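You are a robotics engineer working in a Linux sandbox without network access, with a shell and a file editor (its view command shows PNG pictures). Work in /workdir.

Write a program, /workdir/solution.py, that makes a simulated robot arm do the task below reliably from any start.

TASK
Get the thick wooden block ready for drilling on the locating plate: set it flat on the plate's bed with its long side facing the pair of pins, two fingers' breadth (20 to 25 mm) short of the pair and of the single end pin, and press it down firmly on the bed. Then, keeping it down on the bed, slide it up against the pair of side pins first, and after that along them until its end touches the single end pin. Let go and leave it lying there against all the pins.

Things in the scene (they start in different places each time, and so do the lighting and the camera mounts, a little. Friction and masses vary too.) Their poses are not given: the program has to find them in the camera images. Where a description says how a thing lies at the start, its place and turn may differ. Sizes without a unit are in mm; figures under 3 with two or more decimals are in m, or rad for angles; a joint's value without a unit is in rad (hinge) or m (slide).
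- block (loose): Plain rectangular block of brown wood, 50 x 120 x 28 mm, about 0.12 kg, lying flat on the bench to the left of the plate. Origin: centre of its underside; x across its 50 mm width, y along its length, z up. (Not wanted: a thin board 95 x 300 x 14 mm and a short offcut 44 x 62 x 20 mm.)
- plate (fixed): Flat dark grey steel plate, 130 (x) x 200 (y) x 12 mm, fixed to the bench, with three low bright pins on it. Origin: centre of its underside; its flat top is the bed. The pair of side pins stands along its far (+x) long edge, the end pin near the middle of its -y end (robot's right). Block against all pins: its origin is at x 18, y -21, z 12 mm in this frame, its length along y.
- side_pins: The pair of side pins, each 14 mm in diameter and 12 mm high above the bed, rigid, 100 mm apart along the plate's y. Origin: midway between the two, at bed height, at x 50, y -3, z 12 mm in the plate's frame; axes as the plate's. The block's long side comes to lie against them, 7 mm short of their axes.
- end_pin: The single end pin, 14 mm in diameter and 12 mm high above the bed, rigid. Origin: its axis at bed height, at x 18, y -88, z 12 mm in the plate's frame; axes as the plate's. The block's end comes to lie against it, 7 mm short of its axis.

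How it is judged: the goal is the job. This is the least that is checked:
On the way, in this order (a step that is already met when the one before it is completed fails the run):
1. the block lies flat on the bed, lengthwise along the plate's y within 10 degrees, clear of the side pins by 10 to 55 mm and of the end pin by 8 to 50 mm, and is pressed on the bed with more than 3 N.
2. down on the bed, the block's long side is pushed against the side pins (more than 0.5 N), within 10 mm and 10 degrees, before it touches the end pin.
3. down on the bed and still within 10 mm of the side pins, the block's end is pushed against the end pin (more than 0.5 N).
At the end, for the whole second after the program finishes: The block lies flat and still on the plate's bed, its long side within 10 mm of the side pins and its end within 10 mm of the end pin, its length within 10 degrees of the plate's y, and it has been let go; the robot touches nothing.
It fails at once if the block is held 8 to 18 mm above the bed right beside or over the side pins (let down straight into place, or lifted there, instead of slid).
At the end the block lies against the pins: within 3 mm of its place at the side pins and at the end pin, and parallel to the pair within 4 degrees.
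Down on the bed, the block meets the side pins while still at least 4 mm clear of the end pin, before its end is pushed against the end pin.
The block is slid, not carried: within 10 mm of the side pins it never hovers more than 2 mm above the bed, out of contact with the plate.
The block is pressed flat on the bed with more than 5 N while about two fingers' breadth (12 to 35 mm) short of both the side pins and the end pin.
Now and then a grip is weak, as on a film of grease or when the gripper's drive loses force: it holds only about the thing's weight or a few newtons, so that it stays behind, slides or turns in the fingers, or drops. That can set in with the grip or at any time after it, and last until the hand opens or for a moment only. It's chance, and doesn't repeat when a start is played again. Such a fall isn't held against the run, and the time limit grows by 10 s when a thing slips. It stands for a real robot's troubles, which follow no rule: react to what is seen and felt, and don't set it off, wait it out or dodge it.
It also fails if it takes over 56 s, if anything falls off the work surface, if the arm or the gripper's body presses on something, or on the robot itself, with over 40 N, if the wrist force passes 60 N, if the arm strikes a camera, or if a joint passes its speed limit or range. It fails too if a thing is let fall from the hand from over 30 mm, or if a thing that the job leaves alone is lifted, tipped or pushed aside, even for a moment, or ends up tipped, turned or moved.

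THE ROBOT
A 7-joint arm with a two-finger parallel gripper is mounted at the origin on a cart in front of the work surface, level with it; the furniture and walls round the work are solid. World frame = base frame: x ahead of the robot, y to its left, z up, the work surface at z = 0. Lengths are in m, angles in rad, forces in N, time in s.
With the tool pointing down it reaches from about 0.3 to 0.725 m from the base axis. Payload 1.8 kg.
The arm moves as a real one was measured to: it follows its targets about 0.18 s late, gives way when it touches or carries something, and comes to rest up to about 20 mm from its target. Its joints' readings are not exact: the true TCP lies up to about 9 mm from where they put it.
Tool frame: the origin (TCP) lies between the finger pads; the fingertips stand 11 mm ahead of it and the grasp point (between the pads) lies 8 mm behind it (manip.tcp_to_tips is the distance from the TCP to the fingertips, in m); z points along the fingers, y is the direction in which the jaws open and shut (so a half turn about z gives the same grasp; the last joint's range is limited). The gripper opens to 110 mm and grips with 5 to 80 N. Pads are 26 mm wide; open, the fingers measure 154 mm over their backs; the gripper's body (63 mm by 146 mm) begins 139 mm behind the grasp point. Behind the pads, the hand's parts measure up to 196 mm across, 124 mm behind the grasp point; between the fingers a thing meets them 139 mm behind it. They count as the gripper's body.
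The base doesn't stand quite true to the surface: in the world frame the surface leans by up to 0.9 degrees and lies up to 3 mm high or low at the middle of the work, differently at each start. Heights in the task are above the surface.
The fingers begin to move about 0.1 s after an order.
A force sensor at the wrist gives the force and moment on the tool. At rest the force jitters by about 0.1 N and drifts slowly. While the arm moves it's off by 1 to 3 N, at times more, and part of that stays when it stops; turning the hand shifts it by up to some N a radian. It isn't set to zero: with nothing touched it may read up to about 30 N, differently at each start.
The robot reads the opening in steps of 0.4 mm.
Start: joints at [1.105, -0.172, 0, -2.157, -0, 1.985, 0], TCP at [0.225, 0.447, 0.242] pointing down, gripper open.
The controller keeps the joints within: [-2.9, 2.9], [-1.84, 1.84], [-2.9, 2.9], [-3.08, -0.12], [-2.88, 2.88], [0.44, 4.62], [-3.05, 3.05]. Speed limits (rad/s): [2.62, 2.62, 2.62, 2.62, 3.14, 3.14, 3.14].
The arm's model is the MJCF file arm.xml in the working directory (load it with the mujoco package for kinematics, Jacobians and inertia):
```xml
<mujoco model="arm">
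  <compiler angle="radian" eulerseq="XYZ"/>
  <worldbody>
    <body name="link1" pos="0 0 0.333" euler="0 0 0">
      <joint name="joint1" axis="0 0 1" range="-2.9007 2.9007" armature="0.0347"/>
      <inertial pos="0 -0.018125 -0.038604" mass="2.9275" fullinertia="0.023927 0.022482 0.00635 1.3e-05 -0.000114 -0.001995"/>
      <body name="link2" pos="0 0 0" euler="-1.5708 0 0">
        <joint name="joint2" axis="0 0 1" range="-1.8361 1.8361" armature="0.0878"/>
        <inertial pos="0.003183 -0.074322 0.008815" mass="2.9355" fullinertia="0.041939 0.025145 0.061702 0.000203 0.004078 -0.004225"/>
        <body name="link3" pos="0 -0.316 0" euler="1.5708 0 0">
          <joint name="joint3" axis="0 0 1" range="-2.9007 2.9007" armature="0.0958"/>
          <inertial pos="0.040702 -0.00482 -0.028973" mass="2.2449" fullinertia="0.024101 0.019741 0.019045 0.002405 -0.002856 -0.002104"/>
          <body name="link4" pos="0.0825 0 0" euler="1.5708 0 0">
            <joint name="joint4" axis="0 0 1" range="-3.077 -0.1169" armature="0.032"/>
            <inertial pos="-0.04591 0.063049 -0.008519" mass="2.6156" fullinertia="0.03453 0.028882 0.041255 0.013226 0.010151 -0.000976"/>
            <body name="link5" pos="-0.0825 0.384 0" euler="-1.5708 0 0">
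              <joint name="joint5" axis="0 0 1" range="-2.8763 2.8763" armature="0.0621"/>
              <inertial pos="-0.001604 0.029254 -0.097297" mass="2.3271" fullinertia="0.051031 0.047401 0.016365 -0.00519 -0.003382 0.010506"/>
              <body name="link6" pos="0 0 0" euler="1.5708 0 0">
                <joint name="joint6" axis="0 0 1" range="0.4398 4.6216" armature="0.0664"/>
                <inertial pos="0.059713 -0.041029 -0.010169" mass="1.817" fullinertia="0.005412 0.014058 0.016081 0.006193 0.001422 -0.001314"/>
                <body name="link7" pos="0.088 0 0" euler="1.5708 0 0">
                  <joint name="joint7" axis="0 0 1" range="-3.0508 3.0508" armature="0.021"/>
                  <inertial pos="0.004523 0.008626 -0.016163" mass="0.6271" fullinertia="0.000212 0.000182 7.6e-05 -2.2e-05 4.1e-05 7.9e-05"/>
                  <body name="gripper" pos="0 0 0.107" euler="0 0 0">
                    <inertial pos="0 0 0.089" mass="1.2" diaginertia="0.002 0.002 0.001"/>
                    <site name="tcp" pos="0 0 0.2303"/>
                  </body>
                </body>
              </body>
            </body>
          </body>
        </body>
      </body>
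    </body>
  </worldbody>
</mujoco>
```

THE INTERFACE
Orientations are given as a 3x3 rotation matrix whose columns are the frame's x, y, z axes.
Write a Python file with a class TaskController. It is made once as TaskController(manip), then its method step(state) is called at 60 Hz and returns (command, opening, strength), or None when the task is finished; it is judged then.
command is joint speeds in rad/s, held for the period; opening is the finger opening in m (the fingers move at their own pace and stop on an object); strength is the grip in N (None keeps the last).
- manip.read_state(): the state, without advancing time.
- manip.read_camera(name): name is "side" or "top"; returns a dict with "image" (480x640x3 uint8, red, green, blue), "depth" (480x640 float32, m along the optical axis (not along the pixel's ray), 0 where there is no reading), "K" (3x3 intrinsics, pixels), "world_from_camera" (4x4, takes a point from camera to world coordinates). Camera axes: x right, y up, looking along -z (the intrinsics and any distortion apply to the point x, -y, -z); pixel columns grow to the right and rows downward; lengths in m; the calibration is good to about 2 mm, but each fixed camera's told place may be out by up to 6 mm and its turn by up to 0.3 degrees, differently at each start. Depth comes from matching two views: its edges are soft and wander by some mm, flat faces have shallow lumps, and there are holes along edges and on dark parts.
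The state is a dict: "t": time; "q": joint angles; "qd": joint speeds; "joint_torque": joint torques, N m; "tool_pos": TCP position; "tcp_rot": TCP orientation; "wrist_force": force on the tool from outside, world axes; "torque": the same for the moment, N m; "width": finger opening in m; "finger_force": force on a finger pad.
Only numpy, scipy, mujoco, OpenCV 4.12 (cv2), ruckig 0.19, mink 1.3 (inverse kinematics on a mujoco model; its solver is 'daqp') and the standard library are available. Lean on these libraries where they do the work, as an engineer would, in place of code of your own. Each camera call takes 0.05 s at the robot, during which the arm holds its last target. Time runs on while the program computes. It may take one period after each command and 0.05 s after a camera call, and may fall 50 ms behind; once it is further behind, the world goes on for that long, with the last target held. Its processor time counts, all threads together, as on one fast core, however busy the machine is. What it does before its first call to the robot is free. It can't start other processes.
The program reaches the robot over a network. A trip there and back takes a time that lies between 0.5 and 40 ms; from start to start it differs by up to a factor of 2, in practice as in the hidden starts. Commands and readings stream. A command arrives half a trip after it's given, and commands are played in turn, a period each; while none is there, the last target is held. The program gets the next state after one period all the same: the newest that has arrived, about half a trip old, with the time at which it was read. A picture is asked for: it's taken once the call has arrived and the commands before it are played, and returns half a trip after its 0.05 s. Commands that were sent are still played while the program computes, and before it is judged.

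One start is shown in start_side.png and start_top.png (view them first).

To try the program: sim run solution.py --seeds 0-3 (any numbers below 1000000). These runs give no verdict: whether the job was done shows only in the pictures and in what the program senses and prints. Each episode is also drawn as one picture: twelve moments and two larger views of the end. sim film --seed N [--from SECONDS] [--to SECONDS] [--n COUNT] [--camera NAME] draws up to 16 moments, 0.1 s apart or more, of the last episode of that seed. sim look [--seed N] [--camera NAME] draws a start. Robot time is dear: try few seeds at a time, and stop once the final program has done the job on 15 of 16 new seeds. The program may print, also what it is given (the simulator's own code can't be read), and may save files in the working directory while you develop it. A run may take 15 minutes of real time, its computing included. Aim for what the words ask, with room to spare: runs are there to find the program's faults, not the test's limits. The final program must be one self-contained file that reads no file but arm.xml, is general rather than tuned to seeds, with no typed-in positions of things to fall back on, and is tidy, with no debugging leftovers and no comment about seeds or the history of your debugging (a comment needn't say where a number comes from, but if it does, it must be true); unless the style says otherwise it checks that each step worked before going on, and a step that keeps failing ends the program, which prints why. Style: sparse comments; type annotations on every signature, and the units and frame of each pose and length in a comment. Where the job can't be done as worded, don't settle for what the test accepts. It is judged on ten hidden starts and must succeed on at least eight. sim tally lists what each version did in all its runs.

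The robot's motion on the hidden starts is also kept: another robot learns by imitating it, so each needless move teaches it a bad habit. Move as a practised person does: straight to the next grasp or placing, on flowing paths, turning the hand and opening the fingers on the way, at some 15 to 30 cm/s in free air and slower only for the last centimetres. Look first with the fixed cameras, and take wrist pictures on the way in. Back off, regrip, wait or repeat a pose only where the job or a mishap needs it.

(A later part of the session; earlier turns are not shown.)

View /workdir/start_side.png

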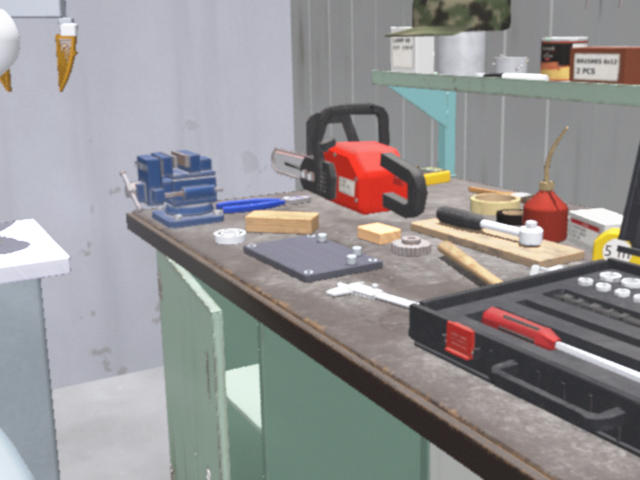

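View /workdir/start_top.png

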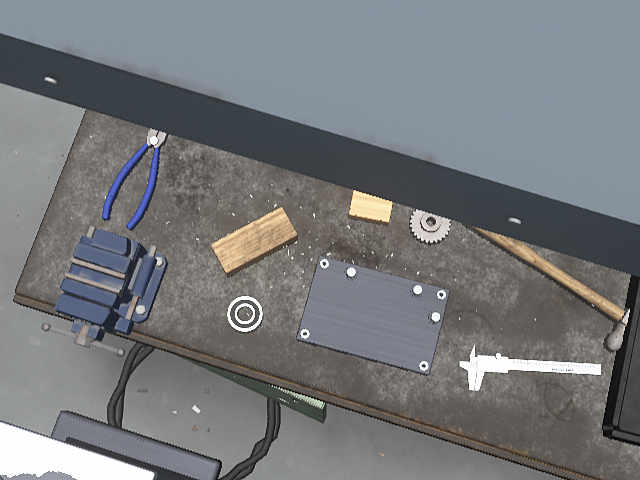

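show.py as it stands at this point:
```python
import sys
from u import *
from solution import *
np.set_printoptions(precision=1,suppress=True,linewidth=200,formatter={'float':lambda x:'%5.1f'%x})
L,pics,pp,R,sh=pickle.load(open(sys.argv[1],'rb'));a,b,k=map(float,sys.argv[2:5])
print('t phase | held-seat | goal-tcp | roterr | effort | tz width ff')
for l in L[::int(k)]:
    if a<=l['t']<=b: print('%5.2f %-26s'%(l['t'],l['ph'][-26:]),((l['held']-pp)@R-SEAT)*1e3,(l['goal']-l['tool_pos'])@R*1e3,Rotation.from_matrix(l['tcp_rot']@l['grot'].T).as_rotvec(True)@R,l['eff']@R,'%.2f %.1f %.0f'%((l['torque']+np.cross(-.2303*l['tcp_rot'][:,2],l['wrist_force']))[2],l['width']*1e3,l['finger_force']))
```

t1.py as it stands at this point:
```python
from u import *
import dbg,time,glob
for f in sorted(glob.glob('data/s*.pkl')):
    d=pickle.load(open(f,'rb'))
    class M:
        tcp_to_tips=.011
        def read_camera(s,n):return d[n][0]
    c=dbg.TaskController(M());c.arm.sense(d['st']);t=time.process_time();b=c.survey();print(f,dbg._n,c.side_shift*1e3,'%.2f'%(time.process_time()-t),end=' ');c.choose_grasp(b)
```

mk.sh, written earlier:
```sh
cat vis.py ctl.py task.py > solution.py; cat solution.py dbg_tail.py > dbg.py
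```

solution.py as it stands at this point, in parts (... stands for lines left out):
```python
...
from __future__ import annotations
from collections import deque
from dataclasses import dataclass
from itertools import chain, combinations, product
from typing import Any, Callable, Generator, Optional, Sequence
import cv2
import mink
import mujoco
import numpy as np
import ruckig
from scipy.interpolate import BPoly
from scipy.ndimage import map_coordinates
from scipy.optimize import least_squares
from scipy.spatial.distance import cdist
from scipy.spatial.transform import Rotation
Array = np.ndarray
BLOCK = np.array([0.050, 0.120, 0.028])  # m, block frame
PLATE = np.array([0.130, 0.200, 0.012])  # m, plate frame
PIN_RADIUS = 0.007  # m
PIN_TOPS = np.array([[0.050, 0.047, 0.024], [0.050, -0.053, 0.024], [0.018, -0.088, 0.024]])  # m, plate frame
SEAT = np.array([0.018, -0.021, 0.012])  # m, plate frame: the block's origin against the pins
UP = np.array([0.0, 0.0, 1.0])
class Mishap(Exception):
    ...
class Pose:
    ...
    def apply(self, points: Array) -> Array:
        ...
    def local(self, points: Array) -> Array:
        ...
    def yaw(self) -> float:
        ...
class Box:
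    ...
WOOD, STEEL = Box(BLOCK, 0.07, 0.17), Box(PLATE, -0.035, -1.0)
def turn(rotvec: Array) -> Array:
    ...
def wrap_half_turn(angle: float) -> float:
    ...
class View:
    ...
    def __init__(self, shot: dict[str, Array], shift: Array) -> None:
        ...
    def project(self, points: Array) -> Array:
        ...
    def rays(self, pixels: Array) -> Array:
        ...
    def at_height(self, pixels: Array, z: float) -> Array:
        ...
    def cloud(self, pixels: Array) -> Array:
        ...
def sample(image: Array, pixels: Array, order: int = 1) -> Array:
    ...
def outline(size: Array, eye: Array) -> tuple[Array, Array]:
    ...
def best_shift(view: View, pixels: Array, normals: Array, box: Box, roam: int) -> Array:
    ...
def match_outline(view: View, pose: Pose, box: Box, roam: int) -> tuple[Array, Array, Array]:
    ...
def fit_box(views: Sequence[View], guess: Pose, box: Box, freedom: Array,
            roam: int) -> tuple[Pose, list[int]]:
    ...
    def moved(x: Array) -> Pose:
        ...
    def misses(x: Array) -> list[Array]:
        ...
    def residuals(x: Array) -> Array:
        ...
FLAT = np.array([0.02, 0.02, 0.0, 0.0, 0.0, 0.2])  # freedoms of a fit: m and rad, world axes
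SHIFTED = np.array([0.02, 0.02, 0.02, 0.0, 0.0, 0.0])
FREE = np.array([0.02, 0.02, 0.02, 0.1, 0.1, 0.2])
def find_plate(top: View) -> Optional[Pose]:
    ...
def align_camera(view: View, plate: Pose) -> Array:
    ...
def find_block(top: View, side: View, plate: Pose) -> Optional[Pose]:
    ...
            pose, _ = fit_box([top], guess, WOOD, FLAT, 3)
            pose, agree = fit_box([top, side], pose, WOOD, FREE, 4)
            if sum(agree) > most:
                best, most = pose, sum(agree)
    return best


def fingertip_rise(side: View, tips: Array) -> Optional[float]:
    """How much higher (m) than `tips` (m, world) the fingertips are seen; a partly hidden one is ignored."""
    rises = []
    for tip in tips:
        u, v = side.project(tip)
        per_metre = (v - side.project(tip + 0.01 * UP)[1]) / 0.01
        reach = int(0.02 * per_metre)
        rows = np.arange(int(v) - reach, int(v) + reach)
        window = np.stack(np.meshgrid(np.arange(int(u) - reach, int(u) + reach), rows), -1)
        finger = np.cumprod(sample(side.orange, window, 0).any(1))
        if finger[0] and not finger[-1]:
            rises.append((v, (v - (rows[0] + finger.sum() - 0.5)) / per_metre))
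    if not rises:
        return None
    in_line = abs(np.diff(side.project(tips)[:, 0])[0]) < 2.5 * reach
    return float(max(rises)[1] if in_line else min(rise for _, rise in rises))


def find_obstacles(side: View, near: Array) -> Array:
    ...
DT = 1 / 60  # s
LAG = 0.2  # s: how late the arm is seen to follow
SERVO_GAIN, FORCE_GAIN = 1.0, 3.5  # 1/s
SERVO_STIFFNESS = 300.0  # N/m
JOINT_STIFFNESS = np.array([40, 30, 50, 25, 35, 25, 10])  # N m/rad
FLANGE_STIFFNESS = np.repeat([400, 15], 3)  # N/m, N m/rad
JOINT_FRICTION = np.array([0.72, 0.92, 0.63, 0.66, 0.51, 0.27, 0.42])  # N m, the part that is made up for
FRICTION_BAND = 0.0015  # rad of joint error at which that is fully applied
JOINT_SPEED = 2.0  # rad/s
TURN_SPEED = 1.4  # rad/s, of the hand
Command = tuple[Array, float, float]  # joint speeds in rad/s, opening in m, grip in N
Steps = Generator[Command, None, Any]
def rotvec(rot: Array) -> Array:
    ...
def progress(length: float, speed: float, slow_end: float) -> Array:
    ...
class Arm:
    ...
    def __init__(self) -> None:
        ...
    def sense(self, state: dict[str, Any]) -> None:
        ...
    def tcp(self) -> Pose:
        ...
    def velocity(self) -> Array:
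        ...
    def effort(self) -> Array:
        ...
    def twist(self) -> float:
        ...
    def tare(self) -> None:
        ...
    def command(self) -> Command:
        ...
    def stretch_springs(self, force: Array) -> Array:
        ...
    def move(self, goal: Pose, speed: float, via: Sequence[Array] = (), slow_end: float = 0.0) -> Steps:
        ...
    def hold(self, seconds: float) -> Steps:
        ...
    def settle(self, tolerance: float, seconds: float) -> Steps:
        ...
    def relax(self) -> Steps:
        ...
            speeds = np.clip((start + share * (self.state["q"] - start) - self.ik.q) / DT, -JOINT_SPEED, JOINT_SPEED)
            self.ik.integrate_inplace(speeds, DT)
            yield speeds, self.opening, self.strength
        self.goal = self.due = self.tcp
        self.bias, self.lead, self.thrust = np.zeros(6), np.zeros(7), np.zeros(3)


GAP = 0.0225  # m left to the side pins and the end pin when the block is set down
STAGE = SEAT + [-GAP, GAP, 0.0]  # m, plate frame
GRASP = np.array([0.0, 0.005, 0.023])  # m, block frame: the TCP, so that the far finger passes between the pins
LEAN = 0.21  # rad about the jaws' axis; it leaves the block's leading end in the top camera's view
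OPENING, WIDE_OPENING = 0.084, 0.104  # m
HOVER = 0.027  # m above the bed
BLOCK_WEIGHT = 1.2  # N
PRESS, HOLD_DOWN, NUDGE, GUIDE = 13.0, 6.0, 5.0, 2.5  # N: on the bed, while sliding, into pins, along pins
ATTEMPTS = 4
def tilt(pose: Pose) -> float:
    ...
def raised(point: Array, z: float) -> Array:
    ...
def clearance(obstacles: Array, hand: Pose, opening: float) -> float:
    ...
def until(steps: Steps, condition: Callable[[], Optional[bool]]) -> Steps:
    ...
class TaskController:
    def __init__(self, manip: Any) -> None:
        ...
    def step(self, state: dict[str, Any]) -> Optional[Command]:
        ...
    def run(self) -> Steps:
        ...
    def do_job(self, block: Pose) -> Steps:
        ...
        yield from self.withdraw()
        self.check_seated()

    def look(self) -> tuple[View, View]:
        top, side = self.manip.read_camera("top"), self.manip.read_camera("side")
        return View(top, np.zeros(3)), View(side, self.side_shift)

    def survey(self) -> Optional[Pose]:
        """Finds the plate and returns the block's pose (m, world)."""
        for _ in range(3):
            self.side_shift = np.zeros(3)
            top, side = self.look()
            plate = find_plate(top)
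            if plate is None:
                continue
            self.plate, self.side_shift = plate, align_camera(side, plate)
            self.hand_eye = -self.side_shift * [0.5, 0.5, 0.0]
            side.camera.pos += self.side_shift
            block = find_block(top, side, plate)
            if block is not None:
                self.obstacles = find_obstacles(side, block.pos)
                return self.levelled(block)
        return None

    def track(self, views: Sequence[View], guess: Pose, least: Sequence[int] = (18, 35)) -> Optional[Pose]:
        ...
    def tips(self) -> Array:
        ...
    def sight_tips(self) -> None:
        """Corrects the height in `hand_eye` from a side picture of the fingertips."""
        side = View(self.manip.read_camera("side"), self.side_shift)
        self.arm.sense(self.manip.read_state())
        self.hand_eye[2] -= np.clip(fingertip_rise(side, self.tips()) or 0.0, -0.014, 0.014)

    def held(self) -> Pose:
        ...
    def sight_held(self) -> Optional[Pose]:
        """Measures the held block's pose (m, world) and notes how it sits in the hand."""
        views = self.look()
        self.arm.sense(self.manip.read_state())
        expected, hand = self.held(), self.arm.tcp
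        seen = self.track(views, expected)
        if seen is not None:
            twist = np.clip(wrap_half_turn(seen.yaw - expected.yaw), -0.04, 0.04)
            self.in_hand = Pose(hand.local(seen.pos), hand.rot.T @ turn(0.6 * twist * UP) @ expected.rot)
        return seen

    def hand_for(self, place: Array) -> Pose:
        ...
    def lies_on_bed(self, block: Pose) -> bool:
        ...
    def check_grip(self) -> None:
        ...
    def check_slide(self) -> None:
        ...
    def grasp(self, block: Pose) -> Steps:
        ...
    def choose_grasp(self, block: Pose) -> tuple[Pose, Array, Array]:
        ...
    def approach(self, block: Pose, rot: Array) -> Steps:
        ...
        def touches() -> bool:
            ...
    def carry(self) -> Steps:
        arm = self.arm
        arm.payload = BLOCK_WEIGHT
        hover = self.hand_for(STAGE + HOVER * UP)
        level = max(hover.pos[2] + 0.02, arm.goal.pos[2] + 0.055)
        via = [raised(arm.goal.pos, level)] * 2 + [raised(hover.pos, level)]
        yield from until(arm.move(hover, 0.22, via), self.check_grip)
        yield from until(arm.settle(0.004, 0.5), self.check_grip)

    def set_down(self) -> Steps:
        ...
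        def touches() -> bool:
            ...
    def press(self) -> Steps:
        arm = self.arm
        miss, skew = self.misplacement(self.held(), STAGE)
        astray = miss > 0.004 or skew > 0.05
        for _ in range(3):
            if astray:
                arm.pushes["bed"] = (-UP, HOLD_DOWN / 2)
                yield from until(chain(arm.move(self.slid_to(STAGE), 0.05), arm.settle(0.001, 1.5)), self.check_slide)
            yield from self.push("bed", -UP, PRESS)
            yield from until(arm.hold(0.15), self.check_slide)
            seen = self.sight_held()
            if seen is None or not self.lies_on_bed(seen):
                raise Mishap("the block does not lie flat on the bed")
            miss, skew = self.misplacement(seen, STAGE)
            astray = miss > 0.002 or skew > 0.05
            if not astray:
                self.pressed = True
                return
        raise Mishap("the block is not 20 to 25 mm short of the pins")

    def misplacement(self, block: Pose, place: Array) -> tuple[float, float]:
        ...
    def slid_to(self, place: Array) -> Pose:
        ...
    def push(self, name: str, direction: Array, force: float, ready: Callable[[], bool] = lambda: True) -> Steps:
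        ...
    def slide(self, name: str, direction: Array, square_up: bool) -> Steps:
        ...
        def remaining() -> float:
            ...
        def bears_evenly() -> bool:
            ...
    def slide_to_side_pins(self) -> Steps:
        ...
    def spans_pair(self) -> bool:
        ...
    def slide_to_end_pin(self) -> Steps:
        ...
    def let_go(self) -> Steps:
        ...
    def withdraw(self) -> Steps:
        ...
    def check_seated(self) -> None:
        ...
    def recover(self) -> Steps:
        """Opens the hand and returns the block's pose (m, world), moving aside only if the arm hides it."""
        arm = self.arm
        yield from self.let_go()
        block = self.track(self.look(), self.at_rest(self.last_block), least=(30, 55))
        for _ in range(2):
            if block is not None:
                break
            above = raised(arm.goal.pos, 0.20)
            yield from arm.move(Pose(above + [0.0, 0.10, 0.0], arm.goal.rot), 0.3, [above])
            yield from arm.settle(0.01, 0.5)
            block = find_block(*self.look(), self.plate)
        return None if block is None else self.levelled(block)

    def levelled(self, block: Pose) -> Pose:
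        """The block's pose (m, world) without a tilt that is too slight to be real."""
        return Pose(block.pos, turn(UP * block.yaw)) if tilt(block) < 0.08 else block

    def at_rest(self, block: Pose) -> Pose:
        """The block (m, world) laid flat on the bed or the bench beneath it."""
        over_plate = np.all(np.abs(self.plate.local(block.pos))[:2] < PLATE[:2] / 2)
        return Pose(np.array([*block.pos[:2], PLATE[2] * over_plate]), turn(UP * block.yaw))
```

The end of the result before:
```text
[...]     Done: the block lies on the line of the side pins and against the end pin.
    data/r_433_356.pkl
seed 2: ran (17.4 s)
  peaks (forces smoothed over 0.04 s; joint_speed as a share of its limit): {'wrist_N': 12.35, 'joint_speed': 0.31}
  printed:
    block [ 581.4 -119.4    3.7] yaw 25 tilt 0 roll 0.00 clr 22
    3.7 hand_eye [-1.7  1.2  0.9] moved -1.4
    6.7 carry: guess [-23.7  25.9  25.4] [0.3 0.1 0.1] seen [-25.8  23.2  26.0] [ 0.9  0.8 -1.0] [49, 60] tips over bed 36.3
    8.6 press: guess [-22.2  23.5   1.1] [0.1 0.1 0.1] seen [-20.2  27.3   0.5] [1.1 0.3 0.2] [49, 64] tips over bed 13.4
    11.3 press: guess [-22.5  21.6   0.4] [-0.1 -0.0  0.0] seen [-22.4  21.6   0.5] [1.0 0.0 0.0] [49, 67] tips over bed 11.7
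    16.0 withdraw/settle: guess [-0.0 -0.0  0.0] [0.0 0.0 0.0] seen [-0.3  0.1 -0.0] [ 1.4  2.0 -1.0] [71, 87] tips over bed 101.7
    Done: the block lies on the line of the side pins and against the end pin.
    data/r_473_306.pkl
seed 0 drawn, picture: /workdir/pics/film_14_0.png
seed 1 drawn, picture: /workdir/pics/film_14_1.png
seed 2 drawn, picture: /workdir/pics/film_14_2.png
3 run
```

```bash
cd /workdir; python show.py data/r_473_306.pkl 5.9 8.8 4;  python show.py data/r_421_292.pkl 9.6 13.6 5
```

```text
t phase | held-seat | goal-tcp | roterr | effort | tz width ff
 5.92 carry                      [ 14.3 103.1  41.9] [-19.6 -39.4  -2.6] [ -0.1  -0.3   7.8] [ -0.1   1.8  -0.2] 0.01 47.6 40
 5.98 carry                      [  8.5  90.1  40.3] [-19.0 -39.5  -2.8] [ -0.0  -0.3   7.7] [  0.7   0.5   0.6] -0.03 47.6 40
 6.05 carry                      [  2.8  77.0  39.0] [-17.9 -37.8  -3.6] [  0.0  -0.3   7.3] [  0.9   0.0  -0.5] 0.05 47.6 40
 6.12 carry                      [ -2.8  64.0  38.1] [-15.7 -33.3  -5.1] [  0.1  -0.4   6.4] [  1.0   0.4  -0.1] -0.01 47.6 40
 6.18 carry                      [ -8.4  51.2  37.6] [-12.4 -26.0  -7.2] [  0.1  -0.4   5.2] [  0.6   0.1   0.0] -0.01 47.6 40
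 6.25 carry                      [-13.3  39.4  37.0] [ -8.5 -16.5  -8.9] [  0.1  -0.4   3.6] [  0.2   1.1  -0.3] -0.01 47.6 40
 6.32 carry                      [-18.0  29.8  35.5] [ -4.2  -7.2  -8.4] [  0.1  -0.4   2.2] [  0.2   1.9  -0.5] -0.02 47.6 40
 6.38 carry                      [-22.0  23.3  33.1] [ -0.3  -0.7  -6.1] [  0.1  -0.2   1.1] [  0.8   0.8  -0.1] -0.01 47.6 40
 6.45 carry                      [-24.8  20.3  30.4] [  2.4   2.3  -3.4] [  0.1   0.0   0.5] [  0.5   1.9  -0.0] -0.06 47.6 40
 6.52 carry                      [-26.1  20.2  27.9] [  3.6   2.4  -0.9] [  0.2   0.2   0.1] [  0.5   1.2   0.0] -0.04 47.6 40
 6.58 carry                      [-25.9  21.5  26.2] [  3.3   1.1   0.7] [  0.3   0.2   0.0] [ -0.2   0.9   0.4] -0.05 47.6 40
 6.78 set_down                   [-24.9  24.4  26.2] [  0.3  -4.4   1.1] [  0.3   0.0   0.1] [ -0.5  -1.1  -0.1] -0.05 47.6 40
 6.84 set_down                   [-24.0  25.3  26.6] [ -0.2  -4.9  -0.5] [  0.3  -0.0   0.1] [ -0.5  -1.1  -0.5] -0.05 47.6 40
 6.91 set_down                   [-23.7  25.1  26.8] [  0.1  -3.9  -3.2] [  0.3  -0.1  -0.1] [ -0.2  -0.8  -0.7] -0.02 47.6 40
 6.97 set_down                   [-23.8  24.1  27.0] [  0.7  -2.2  -6.3] [  0.2  -0.1  -0.3] [ -0.2  -0.8  -0.6] -0.03 47.6 40
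 7.04 set_down                   [-24.3  22.7  26.9] [  1.5  -0.5  -9.1] [  0.1  -0.0  -0.4] [ -0.0  -0.6  -0.5] -0.02 47.6 40
 7.11 set_down                   [-24.4  21.8  26.2] [  1.8   0.6 -11.3] [  0.0   0.0  -0.3] [  0.1  -0.4  -0.8] -0.05 47.6 40
 7.17 set_down                   [-24.0  21.6  24.2] [  1.4   0.8 -12.4] [  0.0  -0.0  -0.2] [ -0.3  -0.4  -1.1] -0.06 47.6 40
 7.24 set_down                   [-23.4  21.9  21.2] [  0.9   0.6 -12.3] [  0.0  -0.0  -0.1] [ -0.1  -0.6  -1.0] -0.04 47.6 40
 7.31 set_down                   [-23.0  22.3  17.4] [  0.5   0.2 -11.5] [  0.1  -0.0  -0.1] [ -0.1  -0.2  -1.2] -0.03 47.6 40
 7.38 set_down                   [-22.8  22.7  13.3] [  0.3  -0.2 -10.4] [  0.1   0.0  -0.0] [  0.4  -0.6  -0.6] -0.01 47.6 40
 7.44 set_down                   [-22.7  23.1   9.2] [  0.1  -0.6  -8.5] [  0.1   0.1   0.0] [  0.1  -0.1  -0.3] -0.05 47.6 40
 7.51 set_down                   [-22.6  23.4   5.5] [  0.0  -0.9  -5.5] [  0.1   0.1   0.0] [ -0.3  -0.4  -0.2] -0.07 47.6 40
 7.58 press/push                 [-22.5  23.7   2.3] [ -0.1  -1.2  -2.3] [  0.1   0.2   0.0] [ -0.3  -0.6  -0.4] -0.05 47.6 40
 7.64 press/push                 [-21.9  23.5   1.6] [ -0.7  -1.0  -1.6] [  0.1   0.1   0.1] [  1.2  -1.2  -7.5] -0.03 47.6 40
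 7.71 press/push                 [-21.7  23.4   1.6] [ -0.8  -0.9  -1.6] [  0.0   0.0   0.1] [  0.3  -0.9  -2.6] -0.03 47.6 40
 7.78 press/push                 [-21.8  23.4   1.5] [ -0.7  -0.8  -1.5] [  0.0   0.1   0.1] [ -0.1  -0.7  -1.8] -0.04 47.6 40
 7.84 press/push                 [-21.8  23.4   1.5] [ -0.7  -0.9  -1.5] [  0.0   0.1   0.1] [ -0.3  -0.6  -3.0] -0.01 47.6 40
 7.91 press/push                 [-21.9  23.4   1.4] [ -0.6  -0.9  -1.4] [  0.0   0.1   0.1] [ -0.5  -0.6  -4.8] -0.04 47.6 40
 7.97 press/push                 [-22.0  23.4   1.4] [ -0.6  -0.9  -1.4] [  0.0   0.1   0.1] [ -0.7  -0.7  -6.3] -0.05 47.6 40
 8.04 press/push                 [-22.0  23.4   1.3] [ -0.5  -0.9  -1.3] [  0.0   0.1   0.1] [ -0.8  -0.7  -7.9] -0.04 47.6 40
 8.11 press/push                 [-22.1  23.4   1.3] [ -0.5  -0.9  -1.3] [  0.0   0.1   0.1] [ -0.8  -0.7  -9.4] -0.04 47.6 40
 8.18 press/push                 [-22.1  23.4   1.2] [ -0.4  -0.9  -1.2] [  0.0   0.1   0.1] [ -1.0  -0.8 -10.7] -0.04 47.6 40
 8.24 press/push                 [-22.1  23.4   1.2] [ -0.4  -0.9  -1.2] [  0.0   0.1   0.1] [ -1.1  -0.7 -11.5] -0.04 47.6 40
 8.31 press                      [-22.1  23.5   1.2] [ -0.4  -0.9  -1.2] [  0.0   0.1   0.1] [ -1.0  -0.8 -12.4] -0.04 47.6 40
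 8.38 press                      [-22.1  23.5   1.1] [ -0.4  -1.0  -1.2] [  0.1   0.1   0.1] [ -1.0  -0.8 -12.9] -0.03 47.6 40
 8.57 press                      [-20.2  27.3   0.5] [ -0.4  -1.0  -1.1] [  0.1   0.1   0.1] [ -1.1  -0.8 -13.6] -0.05 47.6 40
 8.63 press                      [-20.2  27.3   0.5] [ -0.6  -1.5  -1.1] [  0.1   0.1   0.1] [ -1.0  -0.8 -13.6] -0.03 47.6 40
 8.70 press                      [-20.2  27.3   0.5] [ -1.4  -2.9  -1.1] [  0.1   0.0   0.1] [ -1.0  -0.9 -13.6] -0.05 47.6 40
 8.77 press                      [-20.2  27.3   0.5] [ -2.1  -4.3  -1.1] [  0.1   0.0   0.1] [ -0.5  -1.5 -13.5] -0.03 47.6 40
t phase | held-seat | goal-tcp | roterr | effort | tz width ff
 9.72 slide_to_side_pins/slide   [-23.3  22.2  -0.4] [  1.3   0.3  -0.1] [  0.0   0.0  -0.2] [  1.9  -1.8 -13.6] -0.23 47.6 40
 9.81 slide_to_side_pins/slide   [-23.4  22.2  -0.4] [  3.8   0.4  -0.1] [  0.0   0.0  -0.3] [  1.9  -1.8 -13.7] -0.25 47.6 40
 9.89 slide_to_side_pins/slide   [-23.3  22.1  -0.4] [  6.7   0.4  -0.2] [  0.0   0.0  -0.3] [  2.1  -1.8 -13.3] -0.23 47.6 40
 9.97 slide_to_side_pins/slide   [-22.8  22.2  -0.3] [  9.1   0.3  -0.2] [ -0.0   0.0  -0.2] [  1.1   0.1  -7.4] -0.18 47.6 40
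10.06 slide_to_side_pins/slide   [-21.0  22.6  -0.2] [ 10.2  -0.0  -0.3] [ -0.0  -0.0  -0.1] [  0.9  -0.5  -4.9] -0.17 47.6 40
10.14 slide_to_side_pins/slide   [-17.7  23.1  -0.1] [  9.9  -0.6  -0.4] [ -0.1  -0.1   0.1] [  0.4  -0.5  -4.1] -0.16 47.6 40
10.22 slide_to_side_pins/slide   [-13.6  23.6  -0.1] [  8.8  -1.1  -0.5] [ -0.1  -0.2   0.4] [  0.8  -1.0  -4.6] -0.12 47.6 40
10.31 slide_to_side_pins/slide   [ -9.6  23.6  -0.0] [  7.7  -1.1  -0.5] [ -0.2  -0.3   0.5] [  0.8  -0.4  -5.3] -0.17 47.6 40
10.39 slide_to_side_pins/slide   [ -6.4  23.4  -0.0] [  7.0  -0.9  -0.5] [ -0.2  -0.3   0.6] [  0.6  -0.6  -5.9] -0.17 47.6 40
10.47 slide_to_side_pins/slide   [ -4.1  23.0  -0.0] [  5.3  -0.6  -0.5] [ -0.2  -0.2   0.6] [  0.6  -0.9  -6.6] -0.19 47.6 40
10.56 de_to_side_pins/slide/push [ -2.2  22.7  -0.1] [  3.3  -0.3  -0.4] [ -0.3  -0.1   0.6] [  0.6  -0.6  -6.8] -0.18 47.6 40
10.64 de_to_side_pins/slide/push [ -0.6  22.3  -0.1] [  1.7   0.1  -0.5] [ -0.3  -0.1   0.6] [  0.5  -0.5  -6.6] -0.20 47.6 40
10.72 de_to_side_pins/slide/push [ -0.3  22.3  -0.0] [  1.4   0.2  -0.5] [ -0.3  -0.0   0.5] [  2.2  -0.9  -6.6] -0.30 47.6 40
10.81 de_to_side_pins/slide/push [ -0.1  22.3   0.0] [  1.1   0.2  -0.6] [ -0.3  -0.1   0.4] [  3.6  -1.0  -6.4] -0.36 47.6 40
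10.89 de_to_side_pins/slide/push [  0.2  22.3   0.1] [  0.9   0.2  -0.6] [ -0.3  -0.1   0.5] [  4.4  -1.2  -6.1] -0.45 47.6 40
10.97 de_to_side_pins/slide/push [  0.3  22.3   0.1] [  0.8   0.2  -0.6] [ -0.2  -0.1   0.6] [  5.2  -1.1  -5.8] -0.49 47.6 40
11.06 de_to_side_pins/slide/push [  0.5  22.2   0.1] [  0.6   0.2  -0.7] [ -0.2  -0.2   0.6] [  5.4  -1.4  -5.8] -0.50 47.6 40
11.14 de_to_side_pins/slide/push [  0.7  22.2   0.2] [  0.4   0.2  -0.7] [ -0.2  -0.2   0.5] [  6.1  -1.0  -5.8] -0.33 47.6 40
11.22 de_to_side_pins/slide/push [  0.7  22.2   0.1] [  0.4   0.2  -0.7] [ -0.2  -0.1   0.5] [  6.5  -0.9  -5.7] -0.29 47.6 40
11.31 slide_to_end_pin/slide     [  0.7  22.2   0.1] [  0.3   0.2  -0.7] [ -0.2  -0.1   0.5] [  6.9  -0.9  -5.8] -0.22 47.6 40
11.39 slide_to_end_pin/slide     [  0.7  22.2   0.1] [  0.4  -0.5  -0.7] [ -0.2  -0.1   0.5] [  6.7  -1.2  -5.9] -0.18 47.6 40
11.47 slide_to_end_pin/slide     [  0.6  22.2   0.1] [  0.4  -2.9  -0.6] [ -0.2  -0.1   0.5] [  6.1  -1.1  -5.9] -0.16 47.6 40
11.56 slide_to_end_pin/slide     [  0.5  22.2   0.1] [  0.5  -5.8  -0.6] [ -0.2  -0.0   0.5] [  5.3  -1.6  -6.1] -0.11 47.6 40
11.64 slide_to_end_pin/slide     [  0.4  22.1   0.1] [  0.6  -8.6  -0.6] [ -0.1  -0.0   0.4] [  4.6  -2.9  -6.8] 0.01 47.6 40
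11.72 slide_to_end_pin/slide     [  0.2  21.2   0.0] [  0.8 -10.6  -0.6] [ -0.1   0.0   0.3] [  3.5  -2.9  -6.4] -0.06 47.6 40
11.81 slide_to_end_pin/slide     [  0.0  18.6   0.0] [  1.0 -10.9  -0.5] [ -0.1   0.0   0.2] [  2.3  -2.6  -5.5] -0.08 47.6 40
11.89 slide_to_end_pin/slide     [ -0.1  14.7  -0.0] [  1.1  -9.9  -0.5] [ -0.1  -0.0   0.1] [  1.9  -2.0  -5.2] -0.10 47.6 40
11.97 slide_to_end_pin/slide     [ -0.2  10.4  -0.0] [  1.2  -8.6  -0.5] [ -0.1  -0.0   0.1] [  1.3  -2.0  -5.4] -0.10 47.6 40
12.06 slide_to_end_pin/slide     [ -0.1   6.7  -0.0] [  1.1  -7.2  -0.5] [ -0.1  -0.0   0.0] [  1.5  -1.8  -5.0] -0.12 47.6 40
12.14 slide_to_end_pin/slide     [  0.8   3.3  -0.1] [  0.3  -4.4  -0.5] [ -0.1  -0.1  -0.1] [  0.7  -1.8  -6.0] -0.39 47.6 40
12.22 lide_to_end_pin/slide/push [  0.8   1.1  -0.0] [  0.2  -2.2  -0.5] [ -0.1  -0.1  -0.3] [  2.2  -2.2  -6.9] -0.31 47.6 40
12.31 lide_to_end_pin/slide/push [  0.9   0.1  -0.0] [  0.1  -1.2  -0.5] [ -0.1  -0.1  -0.3] [  2.8  -2.8  -7.1] -0.33 47.6 40
12.39 lide_to_end_pin/slide/push [  0.9  -0.4  -0.0] [  0.1  -0.7  -0.5] [ -0.1  -0.1  -0.4] [  2.9  -3.0  -6.4] -0.34 47.6 40
12.47 lide_to_end_pin/slide/push [  0.9  -0.6   0.0] [  0.1  -0.5  -0.6] [ -0.1  -0.1  -0.4] [  3.1  -4.8  -6.7] -0.35 47.6 40
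12.56 lide_to_end_pin/slide/push [  0.9  -0.6   0.0] [  0.1  -0.4  -0.6] [ -0.1  -0.1  -0.4] [  2.9  -5.3  -6.1] -0.35 47.6 40
12.64 lide_to_end_pin/slide/push [  0.9  -0.7   0.0] [  0.1  -0.4  -0.6] [ -0.1  -0.1  -0.4] [  2.7  -6.0  -6.0] -0.35 47.6 40
12.72 let_go/relax               [  0.9  -0.7   0.0] [  0.1  -0.4  -0.6] [ -0.1  -0.1  -0.4] [  2.6  -6.6  -6.0] -0.36 47.6 40
12.81 let_go/relax               [  0.9  -0.7   0.0] [  0.1  -0.3  -0.6] [ -0.1  -0.1  -0.4] [  2.5  -6.9  -5.9] -0.39 47.6 40
12.89 let_go/relax               [  0.9  -0.7   0.0] [  0.1  -0.3  -0.6] [ -0.1  -0.1  -0.4] [  2.4  -6.8  -5.9] -0.36 47.6 40
12.97 let_go/relax               [  0.9  -0.7   0.0] [  0.1  -0.4  -0.6] [ -0.1  -0.1  -0.4] [  2.1  -6.2  -5.5] -0.36 47.6 40
13.06 let_go/relax               [  0.8  -0.6   0.0] [  0.2  -0.4  -0.5] [ -0.1  -0.1  -0.4] [  1.9  -4.5  -5.2] -0.33 47.6 40
13.14 let_go                     [  0.8  -0.6  -0.0] [  0.0   0.0   0.0] [  0.0   0.0   0.0] [  1.8  -3.8  -5.8] -0.35 47.6 40
13.22 let_go                     [  0.8  -0.6  -0.0] [  0.0   0.0   0.0] [  0.0   0.0  -0.0] [  1.8  -3.7  -5.9] -0.34 47.6 40
13.31 let_go                     [  0.8  -0.5  -0.0] [  0.0  -0.0   0.0] [  0.0  -0.0  -0.0] [  0.0  -1.0  -1.8] -0.16 59.2 0
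13.39 withdraw/move              [  0.8  -0.5  -0.0] [  0.0   0.0   0.1] [  0.0   0.0  -0.0] [ -0.5  -0.6  -1.0] -0.17 79.0 0
13.47 withdraw/move              [  0.8  -0.5  -0.1] [  0.0   0.3   1.6] [  0.0   0.0  -0.0] [ -0.3  -0.6  -1.0] -0.15 83.0 0
13.56 withdraw/move              [  0.8  -0.5  -0.0] [  0.0   1.4   6.6] [  0.0   0.0  -0.0] [ -0.3  -0.5  -1.1] -0.15 83.8 0
```

```bash
cd /workdir; cat > ed.py <<'E'
def rep(s,a,b):
    assert a in s,a
    return s.replace(a,b)
def cut(s,a,b,new):
    i=s.index(a);j=s.index(b,i);return s[:i]+new+s[j:]
E
python - <<'E'
from ed import *
s=open('solution.py').read()
s=cut(s,"    def look(","    def survey",'''    def shoot(self, camera: str) -> tuple[View, Array]:
        """A picture, and how far (m, world) the hand has moved since it was taken."""
        before = self.arm.tcp.pos
        view = View(self.manip.read_camera(camera), self.side_shift * (camera == "side"))
        self.arm.sense(self.manip.read_state())
        return view, 0.7 * (self.arm.tcp.pos - before)

    def look(self) -> tuple[View, View]:
        return self.shoot("top")[0], self.shoot("side")[0]

''')
s=cut(s,'        side = View(self.manip.read_camera("side")',"\n    def held",'''        side, moved = self.shoot("side")
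        self.hand_eye[2] -= np.clip(fingertip_rise(side, self.tips() - moved) or 0.0, -0.014, 0.014)
''')
s=rep(s,'''        views = self.look()
        self.arm.sense(self.manip.read_state())
''','''        start = self.arm.tcp.pos
        top, moved = self.shoot("top")
        hand_in_top = self.arm.tcp.pos - moved
        side, moved = self.shoot("side")
        top.camera.pos += self.arm.tcp.pos - hand_in_top
        side.camera.pos += moved
'''.replace("        start = self.arm.tcp.pos\n","")).replace("self.track(views, expected)","self.track((top, side), expected)")
s=rep(s,"arm.move(hover, 0.22, via)","arm.move(hover, 0.22, via, 0.012)")
s=rep(s,"0.005, 0.023]","0.005, 0.021]")
open('solution.py','w').write(s)
E
sh mk.sh; sim run dbg.py --seeds 2-7 | grep -v drawn
```

```text
seed 2: ran (14.63 s, 0.13 s of it while the program computed)
  peaks (forces smoothed over 0.04 s; joint_speed as a share of its limit): {'wrist_N': 12.35, 'joint_speed': 0.31}
  printed:
    block [ 581.4 -119.4    3.7] yaw 25 tilt 0 roll 0.00 clr 22
    3.8 hand_eye [-1.7  1.2  1.8] moved -1.4
    6.8 carry: guess [-23.9  24.8  25.8] [0.3 0.0 0.0] seen [-24.1  25.7  26.1] [ 1.0  0.4 -0.7] [49, 55] tips over bed 36.5
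    8.6 press: guess [-22.1  23.4   0.5] [0.0 0.1 0.0] seen [-21.9  23.5   0.5] [1.1 0.2 0.1] [49, 62] tips over bed 11.1
    13.2 withdraw/settle: guess [-0.0 -0.0  0.0] [0.0 0.0 0.0] seen [-0.4  0.1 -0.1] [ 1.4  1.8 -0.7] [71, 88] tips over bed 100.4
    Done: the block lies on the line of the side pins and against the end pin.
    data/r_473_306.pkl
seed 3: ran (15.22 s, 0.12 s of it while the program computed)
  peaks (forces smoothed over 0.04 s; joint_speed as a share of its limit): {'wrist_N': 13.26, 'joint_speed': 0.25}
  printed:
    block [ 567.9 -211.7    1.2] yaw -21 tilt 0 roll 0.00 clr 57
    4.0 hand_eye [-0.1 -0.8  3.7] moved -1.2
    6.7 carry: guess [-22.9  24.0  27.2] [ 0.2 -0.0 -0.4] seen [-24.7  25.2  29.2] [ 0.8  0.7 -1.2] [40, 68] tips over bed 36.8
    8.6 press: guess [-23.1  24.1  -1.1] [0.1 0.1 0.1] seen [-23.1  23.8  -1.3] [-1.7  1.8 -0.4] [43, 77] tips over bed 7.2
    13.8 withdraw/settle: guess [0.0 0.0 0.0] [0.0 0.0 0.0] seen [-0.2 -0.1 -0.4] [-1.3  1.4 -1.2] [63, 92] tips over bed 96.7
    Done: the block lies on the line of the side pins and against the end pin.
    data/r_424_321.pkl
seed 4: ran (14.45 s, 0.11 s of it while the program computed)
  peaks (forces smoothed over 0.04 s; joint_speed as a share of its limit): {'wrist_N': 12.48, 'joint_speed': 0.47}
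  printed:
    block [ 566.4 -162.1   -0.2] yaw 77 tilt 0 roll 0.00 clr 91
    3.9 hand_eye [ 2.4 -1.1  8.3] moved -1.4
    6.6 carry: guess [-21.4  25.3  24.1] [ 0.4 -0.5  0.3] seen [-27.2  21.7  22.2] [ 0.6  1.3 -0.9] [45, 73] tips over bed 36.3
    8.4 press: guess [-23.9  24.2  -0.8] [0.2 0.2 0.0] seen [-24.2  24.0  -0.2] [-0.8  2.4  0.1] [45, 77] tips over bed 13.0
    13.1 withdraw/settle: guess [0.0 0.0 0.0] [0.0 0.0 0.0] seen [ 0.0  0.3 -0.3] [-0.9  1.3 -1.0] [62, 85] tips over bed 97.9
    Done: the block lies on the line of the side pins and against the end pin.
    data/r_517_354.pkl
seed 5: ran (14.39 s, 0.12 s of it while the program computed)
  peaks (forces smoothed over 0.04 s; joint_speed as a share of its limit): {'wrist_N': 12.27, 'joint_speed': 0.3}
  printed:
    block [ 532.4 -178.8    7.3] yaw -37 tilt 0 roll 0.00 clr 70
    3.9 hand_eye [-0.0  0.3  2.6] moved -1.1
    6.7 carry: guess [-24.7  25.2  25.3] [ 0.2  0.0 -0.4] seen [-28.8  32.8  18.4] [ 1.7  0.2 -1.1] [43, 72] tips over bed 35.7
    8.4 press: guess [-23.3  23.7  -0.4] [ 0.1  0.0 -0.0] seen [-23.7  23.2   0.6] [0.1 1.0 0.4] [43, 77] tips over bed 17.2
    13.0 withdraw/settle: guess [0.0 0.0 0.0] [0.0 0.0 0.0] seen [-0.7  0.5  1.0] [ 0.5  0.6 -0.8] [60, 71] tips over bed 105.1
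    Done: the block lies on the line of the side pins and against the end pin.
    data/r_521_376.pkl
seed 6: ran (14.74 s, 0.1 s of it while the program computed)
  peaks (forces smoothed over 0.04 s; joint_speed as a share of its limit): {'wrist_N': 12.0, 'joint_speed': 0.34}
  printed:
    block [ 567.4 -194.3   -0.8] yaw 35 tilt 0 roll 0.00 clr 63
    4.0 hand_eye [0.3 0.9 7.9] moved -1.3
    6.6 carry: guess [-22.2  25.3  24.6] [ 0.3 -0.4  0.2] seen [-22.6  24.9  24.0] [ 0.4  2.3 -0.9] [37, 77] tips over bed 34.4
    8.5 press: guess [-23.1  24.0  -1.1] [0.2 0.2 0.0] seen [-23.3  23.7  -0.5] [-0.4  2.8  0.1] [36, 78] tips over bed 9.9
    13.4 withdraw/settle: guess [-0.0 -0.0  0.0] [0.0 0.0 0.0] seen [-0.0  0.0 -0.8] [-0.3  2.3 -1.4] [53, 93] tips over bed 100.7
    Done: the block lies on the line of the side pins and against the end pin.
    data/r_479_391.pkl
seed 7: ran (14.72 s, 0.06 s of it while the program computed)
  peaks (forces smoothed over 0.04 s; joint_speed as a share of its limit): {'wrist_N': 13.39, 'joint_speed': 0.28}
  printed:
    block [ 556.4 -136.2    5.3] yaw 12 tilt 0 roll 0.00 clr 48
    3.8 hand_eye [-2.8  1.4  2.7] moved -1.3
    6.8 carry: guess [-24.3  24.1  26.6] [-0.1  0.1  0.1] seen [-26.8  22.7  24.8] [-0.0  0.6 -0.3] [47, 60] tips over bed 34.4
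    8.6 press: guess [-23.1  24.4  -1.1] [0.2 0.0 0.1] seen [-23.4  24.3  -0.3] [-0.3  0.9  1.1] [49, 71] tips over bed 8.7
    13.4 withdraw/settle: guess [ 0.0 -0.0  0.0] [0.0 0.0 0.0] seen [0.4 0.0 0.2] [ 0.0 -0.4 -1.0] [64, 72] tips over bed 99.1
    Done: the block lies on the line of the side pins and against the end pin.
    data/r_431_397.pkl
6 run
```

```bash
cd /workdir; python - <<'E'
from ed import *
s=open('solution.py').read()
s=rep(s,"GAP = 0.0225  # m left to the side pins and the end pin when the block is set down\n","GAP = 0.0217  # m aimed at, to the side pins and the end pin; the arm stops about 1 mm short of its aim\nGAP_RANGE = (0.0204, 0.0246)  # m accepted\n")
s=rep(s,'''            miss, skew = self.misplacement(seen, STAGE)
            astray = miss > 0.002 or skew > 0.05
''','''            gaps = (self.plate.local(seen.pos) - SEAT)[:2] * [-1, 1]  # m
            astray = gaps.min() < GAP_RANGE[0] or gaps.max() > GAP_RANGE[1] or self.misplacement(seen, STAGE)[1] > 0.05
''')
s=rep(s,"FREE = np","LEVEL = np.array([0.02, 0.02, 0.02, 0.0, 0.0, 0.2])\nFREE = np")
s=cut(s,"    def levelled","    def at_rest","")
s=rep(s,"def fingertip_rise",'''def levelled(views: Sequence[View], block: Pose) -> Pose:
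    """The pose (m, world) of a block that lies level, fitted again without any tilt."""
    return fit_box(views, Pose(block.pos, turn(UP * block.yaw)), WOOD, LEVEL, 3)[0]


def fingertip_rise''')
s=rep(s,"                return self.levelled(block)","                return levelled((top, side), block)")
s=cut(s,"        block = self.track(self.look(), self.at_rest","    def at_rest",'''        views = self.look()
        block = self.track(views, self.at_rest(self.last_block), least=(30, 55))
        for _ in range(2):
            if block is not None:
                break
            above = raised(arm.goal.pos, 0.20)
            yield from arm.move(Pose(above + [0.0, 0.10, 0.0], arm.goal.rot), 0.3, [above])
            yield from arm.settle(0.01, 0.5)
            views = self.look()
            block = find_block(*views, self.plate)
        return block if block is None or tilt(block) > 0.08 else levelled(views, block)

''')
open('solution.py','w').write(s)
E
cat > fault_tail.py <<'E'

PLAN={421:('carry',.75,'drop'),433:('carry',1.0,'drop'),473:('carry',1.45,'drop'),424:('press',.2,'loose'),517:('slide_to_end',.3,'loose'),521:('carry',0.0,'loose')}
def fault(s,st,c):
    k=min(PLAN,key=lambda k:abs(k-s.plate.pos[0]*1e3));ph,dt,kind=PLAN[k]
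    if not hasattr(s,'t0'):
        if s.ph.startswith(ph): s.t0=st['t']+dt;s.over=False;print('INJECT',PLAN[k],round(s.t0,1))
        return c
    if s.over or st['t']<s.t0: return c
    if c[1]>.06 or (kind=='drop' and st['t']>s.t0+.15) or (kind=='blip' and st['t']>s.t0+.05): s.over=True;return c
    return (c[0],0.,5.) if kind=='weak' else (c[0],.056 if kind=='drop' else .0502,c[2])
TaskController.fault=fault
E
sh mk.sh; python t1.py; cat dbg.py fault_tail.py > flt.py; sim run flt.py --seeds 0-5
```

```text
seed 0: ran (19.98 s, 0.15 s of it while the program computed)
  peaks (forces smoothed over 0.04 s; joint_speed as a share of its limit): {'wrist_N': 11.55, 'joint_speed': 0.48}
  printed:
    block [ 592.1 -147.8    1.3] yaw 83 tilt 0 roll 0.00 clr 70
    3.9 hand_eye [-2.0  0.8  9.6] moved -1.3
    INJECT ('carry', 0.75, 'drop') 5.2
    5.6 s: the block is not in the fingers
    6.5 recover/let_go: guess [ 76.4  87.1 -12.0] [ 0.0  0.0 41.2] seen None [16, 67] tips over bed 56.5
    block [ 527.5 -196.5    8.4] yaw 44 tilt 8 roll -0.00 clr 101
    9.4 hand_eye [-2.0  0.8  9.3] moved -1.3
    12.2 carry: guess [-21.8  21.6  25.9] [-0.2 -0.1  0.4] seen [-22.0  23.1  26.0] [-0.3  2.7 -0.3] [45, 75] tips over bed 40.6
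    14.0 press: guess [-21.6  22.5   0.0] [ 0.2  0.1 -0.0] seen [-21.0  22.5  -0.1] [ 0.4  1.5 -0.4] [43, 78] tips over bed 15.2
    18.6 withdraw/settle: guess [-0.0  0.0  0.0] [0.0 0.0 0.0] seen [ 0.4 -0.1 -1.0] [ 0.1  1.3 -1.1] [54, 92] tips over bed 104.9
    Done: the block lies on the line of the side pins and against the end pin.
    data/r_421_292.pkl
seed 1: ran (19.12 s, 0.17 s of it while the program computed)
  peaks (forces smoothed over 0.04 s; joint_speed as a share of its limit): {'wrist_N': 11.94, 'joint_speed': 0.42}
  printed:
    block [ 557.8 -205.4   -1.6] yaw -41 tilt 0 roll 0.00 clr 63
    4.0 hand_eye [ 5.2 -3.1  5.4] moved -1.3
    INJECT ('carry', 1.0, 'drop') 5.7
    6.1 s: the block is not in the fingers
    7.0 recover/let_go: guess [ 9.5 38.9 -0.0] [  0.0   0.0 -10.8] seen None [13, 54] tips over bed 44.8
    block [ 406.2 -350.0   12.3] yaw 8 tilt 0 roll 0.00 clr 232
    10.1 hand_eye [ 5.2 -3.1  3.9] moved -1.3
    11.3 grasp/hold: guess [-42.8  32.3   0.2] [-0.0 -0.1 -2.6] seen [-43.3  32.4   0.2] [-0.4  1.6 -2.8] [49, 77] tips over bed 9.9
    13.1 press: guess [-22.3  22.2  -0.6] [-0.1 -0.0  0.0] seen [-21.1  22.1  -0.3] [-0.5  1.2 -0.1] [48, 76] tips over bed 9.5
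    17.7 withdraw/settle: guess [-0.0  0.0  0.0] [0.0 0.0 0.0] seen [ 0.6  0.5 -0.4] [-0.1  0.7 -1.0] [60, 92] tips over bed 98.8
    Done: the block lies on the line of the side pins and against the end pin.
    data/r_433_356.pkl
seed 2: ran (19.86 s, 0.13 s of it while the program computed)
  peaks (forces smoothed over 0.04 s; joint_speed as a share of its limit): {'wrist_N': 15.25, 'joint_speed': 0.31}
  printed:
    block [ 581.3 -119.6    3.8] yaw 25 tilt 0 roll 0.00 clr 22
    3.8 hand_eye [-1.7  1.2  1.7] moved -1.4
    INJECT ('carry', 1.45, 'drop') 6.2
    6.6 s: the block is not in the fingers
    7.5 recover/let_go: guess [-21.3  24.3  -0.0] [0.0 0.0 0.6] seen [-19.1  28.4   0.4] [ 1.3  1.4 -1.9] [62, 89] tips over bed 38.3
    block [ 474.4 -299.2   11.7] yaw -12 tilt 0 roll 0.00 clr 154
    8.7 hand_eye [-1.7  1.2  0.6] moved -1.0
    9.9 grasp/hold: guess [-17.5  28.2  -0.2] [-0.0 -0.2 -2.1] seen [-18.3  28.3   0.5] [ 1.1 -0.3 -2.0] [48, 62] tips over bed 9.3
    11.6 press: guess [-21.3  21.9  -0.3] [ 0.0 -0.0 -0.2] seen [-20.2  21.7   0.4] [ 1.1  0.4 -0.6] [49, 64] tips over bed 9.5
    13.6 press: guess [-21.5  21.8   0.3] [-0.0  0.0  0.1] seen [-21.5  21.8   0.3] [1.1 0.1 0.2] [49, 64] tips over bed 9.7
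    18.5 withdraw/settle: guess [-0.0 -0.0  0.0] [0.0 0.0 0.0] seen [-0.4  0.0 -0.1] [ 1.4  1.9 -0.7] [72, 88] tips over bed 98.7
    Done: the block lies on the line of the side pins and against the end pin.
    data/r_473_306.pkl
seed 3: ran (19.17 s, 0.14 s of it while the program computed)
  peaks (forces smoothed over 0.04 s; joint_speed as a share of its limit): {'wrist_N': 18.28, 'joint_speed': 0.25}
  printed:
    block [ 567.5 -211.4    1.3] yaw -21 tilt 0 roll 0.00 clr 57
    4.0 hand_eye [-0.1 -0.8  3.7] moved -1.3
    6.6 carry: guess [-22.1  23.2  27.2] [ 0.2 -0.0 -0.4] seen [-23.9  24.4  29.1] [ 0.9  0.7 -1.2] [41, 70] tips over bed 36.9
    INJECT ('press', 0.2, 'loose') 7.7
    8.1 s: the block slips in the fingers
    8.9 recover/let_go: guess [-24.0  24.2  -0.0] [ 0.0  0.0 -0.0] seen [-25.4  23.3  -1.4] [-1.9  0.3  0.9] [54, 64] tips over bed 0.6
    block [ 416.4 -319.1   11.8] yaw 3 tilt 0 roll 0.00 clr 214
    9.9 grasp/hold: guess [-25.6  23.8  -0.2] [ 0.0 -0.0  1.1] seen [-27.8  23.2  -1.4] [-1.7  1.8 -0.2] [44, 79] tips over bed 12.2
    12.6 press: guess [-23.0  22.6  -1.7] [-0.0  0.1  0.1] seen [-22.6  22.4  -1.3] [-1.7  1.8 -0.3] [45, 79] tips over bed 11.9
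    17.8 withdraw/settle: guess [0.0 0.0 0.0] [0.0 0.0 0.0] seen [-0.2 -0.2 -0.3] [-1.3  1.4 -1.3] [60, 93] tips over bed 102.5
    Done: the block lies on the line of the side pins and against the end pin.
    data/r_424_321.pkl
seed 4: ran (18.11 s, 0.16 s of it while the program computed)
  peaks (forces smoothed over 0.04 s; joint_speed as a share of its limit): {'wrist_N': 12.61, 'joint_speed': 0.47}
  printed:
    block [ 567.0 -162.3   -0.2] yaw 76 tilt 0 roll 0.00 clr 91
    3.9 hand_eye [ 2.4 -1.1  8.4] moved -1.4
    6.7 carry: guess [-20.6  24.5  24.1] [ 0.4 -0.5  0.2] seen [-26.4  21.5  22.1] [ 0.5  1.4 -0.8] [45, 73] tips over bed 34.9
    8.4 press: guess [-23.0  23.4  -0.8] [0.2 0.2 0.0] seen [-23.4  23.1  -0.2] [-0.8  2.3  0.2] [45, 77] tips over bed 13.3
    INJECT ('slide_to_end', 0.3, 'loose') 10.1
    10.5 s: the block slips in the fingers
    11.3 recover/let_go: guess [-0.9  5.3 -0.0] [ 0.0  0.0 -0.3] seen [-0.7 15.4 -0.8] [-0.8  2.8  0.3] [35, 61] tips over bed 2.7
    block [ 533.6 -362.6   10.7] yaw -9 tilt 0 roll 0.00 clr 105
    12.4 grasp/hold: guess [-0.3 15.9 -1.3] [ 0.0 -0.1  0.8] seen [-6.7 14.2 -0.4] [-0.6  2.1  0.8] [43, 68] tips over bed 10.4
    16.7 withdraw/settle: guess [0.0 0.0 0.0] [0.0 0.0 0.0] seen [-0.0  0.2 -0.3] [-1.0  1.4 -1.0] [61, 85] tips over bed 100.1
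    Done: the block lies on the line of the side pins and against the end pin.
    data/r_517_354.pkl
seed 5: ran (27.67 s, 0.21 s of it while the program computed)
  peaks (forces smoothed over 0.04 s; joint_speed as a share of its limit): {'wrist_N': 14.23, 'joint_speed': 0.39}
  printed:
    block [ 532.0 -178.7    6.4] yaw -37 tilt 0 roll 0.00 clr 70
    3.9 hand_eye [-0.0  0.3  1.5] moved -1.1
    INJECT ('carry', 0.0, 'loose') 4.9
    6.8 carry: guess [-23.3  23.9  27.3] [ 0.1 -0.1 -0.4] seen None [1, 11] tips over bed 36.0
    8.1 s: the block slips in the fingers
    8.8 recover/let_go: guess [-23.4  23.4  -0.0] [ 0.0  0.0 -0.0] seen None [0, 11] tips over bed 1.1
    block [ 528.8 -176.4    6.4] yaw -37 tilt 0 roll 0.00 clr 72
    13.3 hand_eye [-0.0  0.3  1.4] moved -1.3
    16.2 carry: guess [-23.9  23.7  25.7] [ 0.2  0.0 -0.5] seen [-27.9  31.2  21.4] [ 0.9  0.3 -0.8] [41, 68] tips over bed 34.5
    17.6 s: the block slips in the fingers
    18.4 recover/let_go: guess [-24.0  23.6  -0.0] [ 0.0  0.0 -0.0] seen [-23.5  22.8   0.3] [-0.4  0.4 -0.8] [50, 71] tips over bed 9.9
    block [ 516.3 -374.2   12.3] yaw -6 tilt 0 roll 0.00 clr 119
    19.5 grasp/hold: guess [-23.3  23.1   0.4] [ 0.0 -0.0 -0.3] seen [-27.8  22.7   0.5] [-0.0  0.8 -0.1] [46, 77] tips over bed 10.2
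    21.6 press: guess [-22.6  22.3  -0.0] [-0.1 -0.0 -0.0] seen [-22.3  22.2   0.6] [0.0 0.7 0.2] [45, 71] tips over bed 9.7
    26.2 withdraw/settle: guess [0.0 0.0 0.0] [0.0 0.0 0.0] seen [-0.7  0.5  1.0] [ 0.5  0.5 -0.7] [67, 72] tips over bed 99.3
    Done: the block lies on the line of the side pins and against the end pin.
    data/r_521_376.pkl
seed 0 drawn, picture: /workdir/pics/film_26_0.png
seed 1 drawn, picture: /workdir/pics/film_26_1.png
seed 2 drawn, picture: /workdir/pics/film_26_2.png
seed 3 drawn, picture: /workdir/pics/film_26_3.png
seed 4 drawn, picture: /workdir/pics/film_26_4.png
seed 5 drawn, picture: /workdir/pics/film_26_5.png
6 run
Traceback (most recent call last):
  File "/workdir/t1.py", line 8, in <module>
    c=dbg.TaskController(M());c.arm.sense(d['st']);t=time.process_time();b=c.survey();print(f,dbg._n,c.side_shift*1e3,'%.2f'%(time.process_time()-t),end=' ');c.choose_grasp(b)
                                                                           ~~~~~~~~^^
  File "/workdir/dbg.py", line 561, in survey
    top, side = self.look()
                ~~~~~~~~~^^
  File "/workdir/dbg.py", line 555, in look
    return self.shoot("top")[0], self.shoot("side")[0]
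           ~~~~~~~~~~^^^^^^^
  File "/workdir/dbg.py", line 551, in shoot
    self.arm.sense(self.manip.read_state())
                   ~~~~~~~~~~~~~~~~~~~~~^^
  File "/workdir/dbg.py", line 850, in read_state
    def read_state(_): return m.read_state()
                              ^^^^^^^^^^^^
AttributeError: 'M' object has no attribute 'read_state'
```

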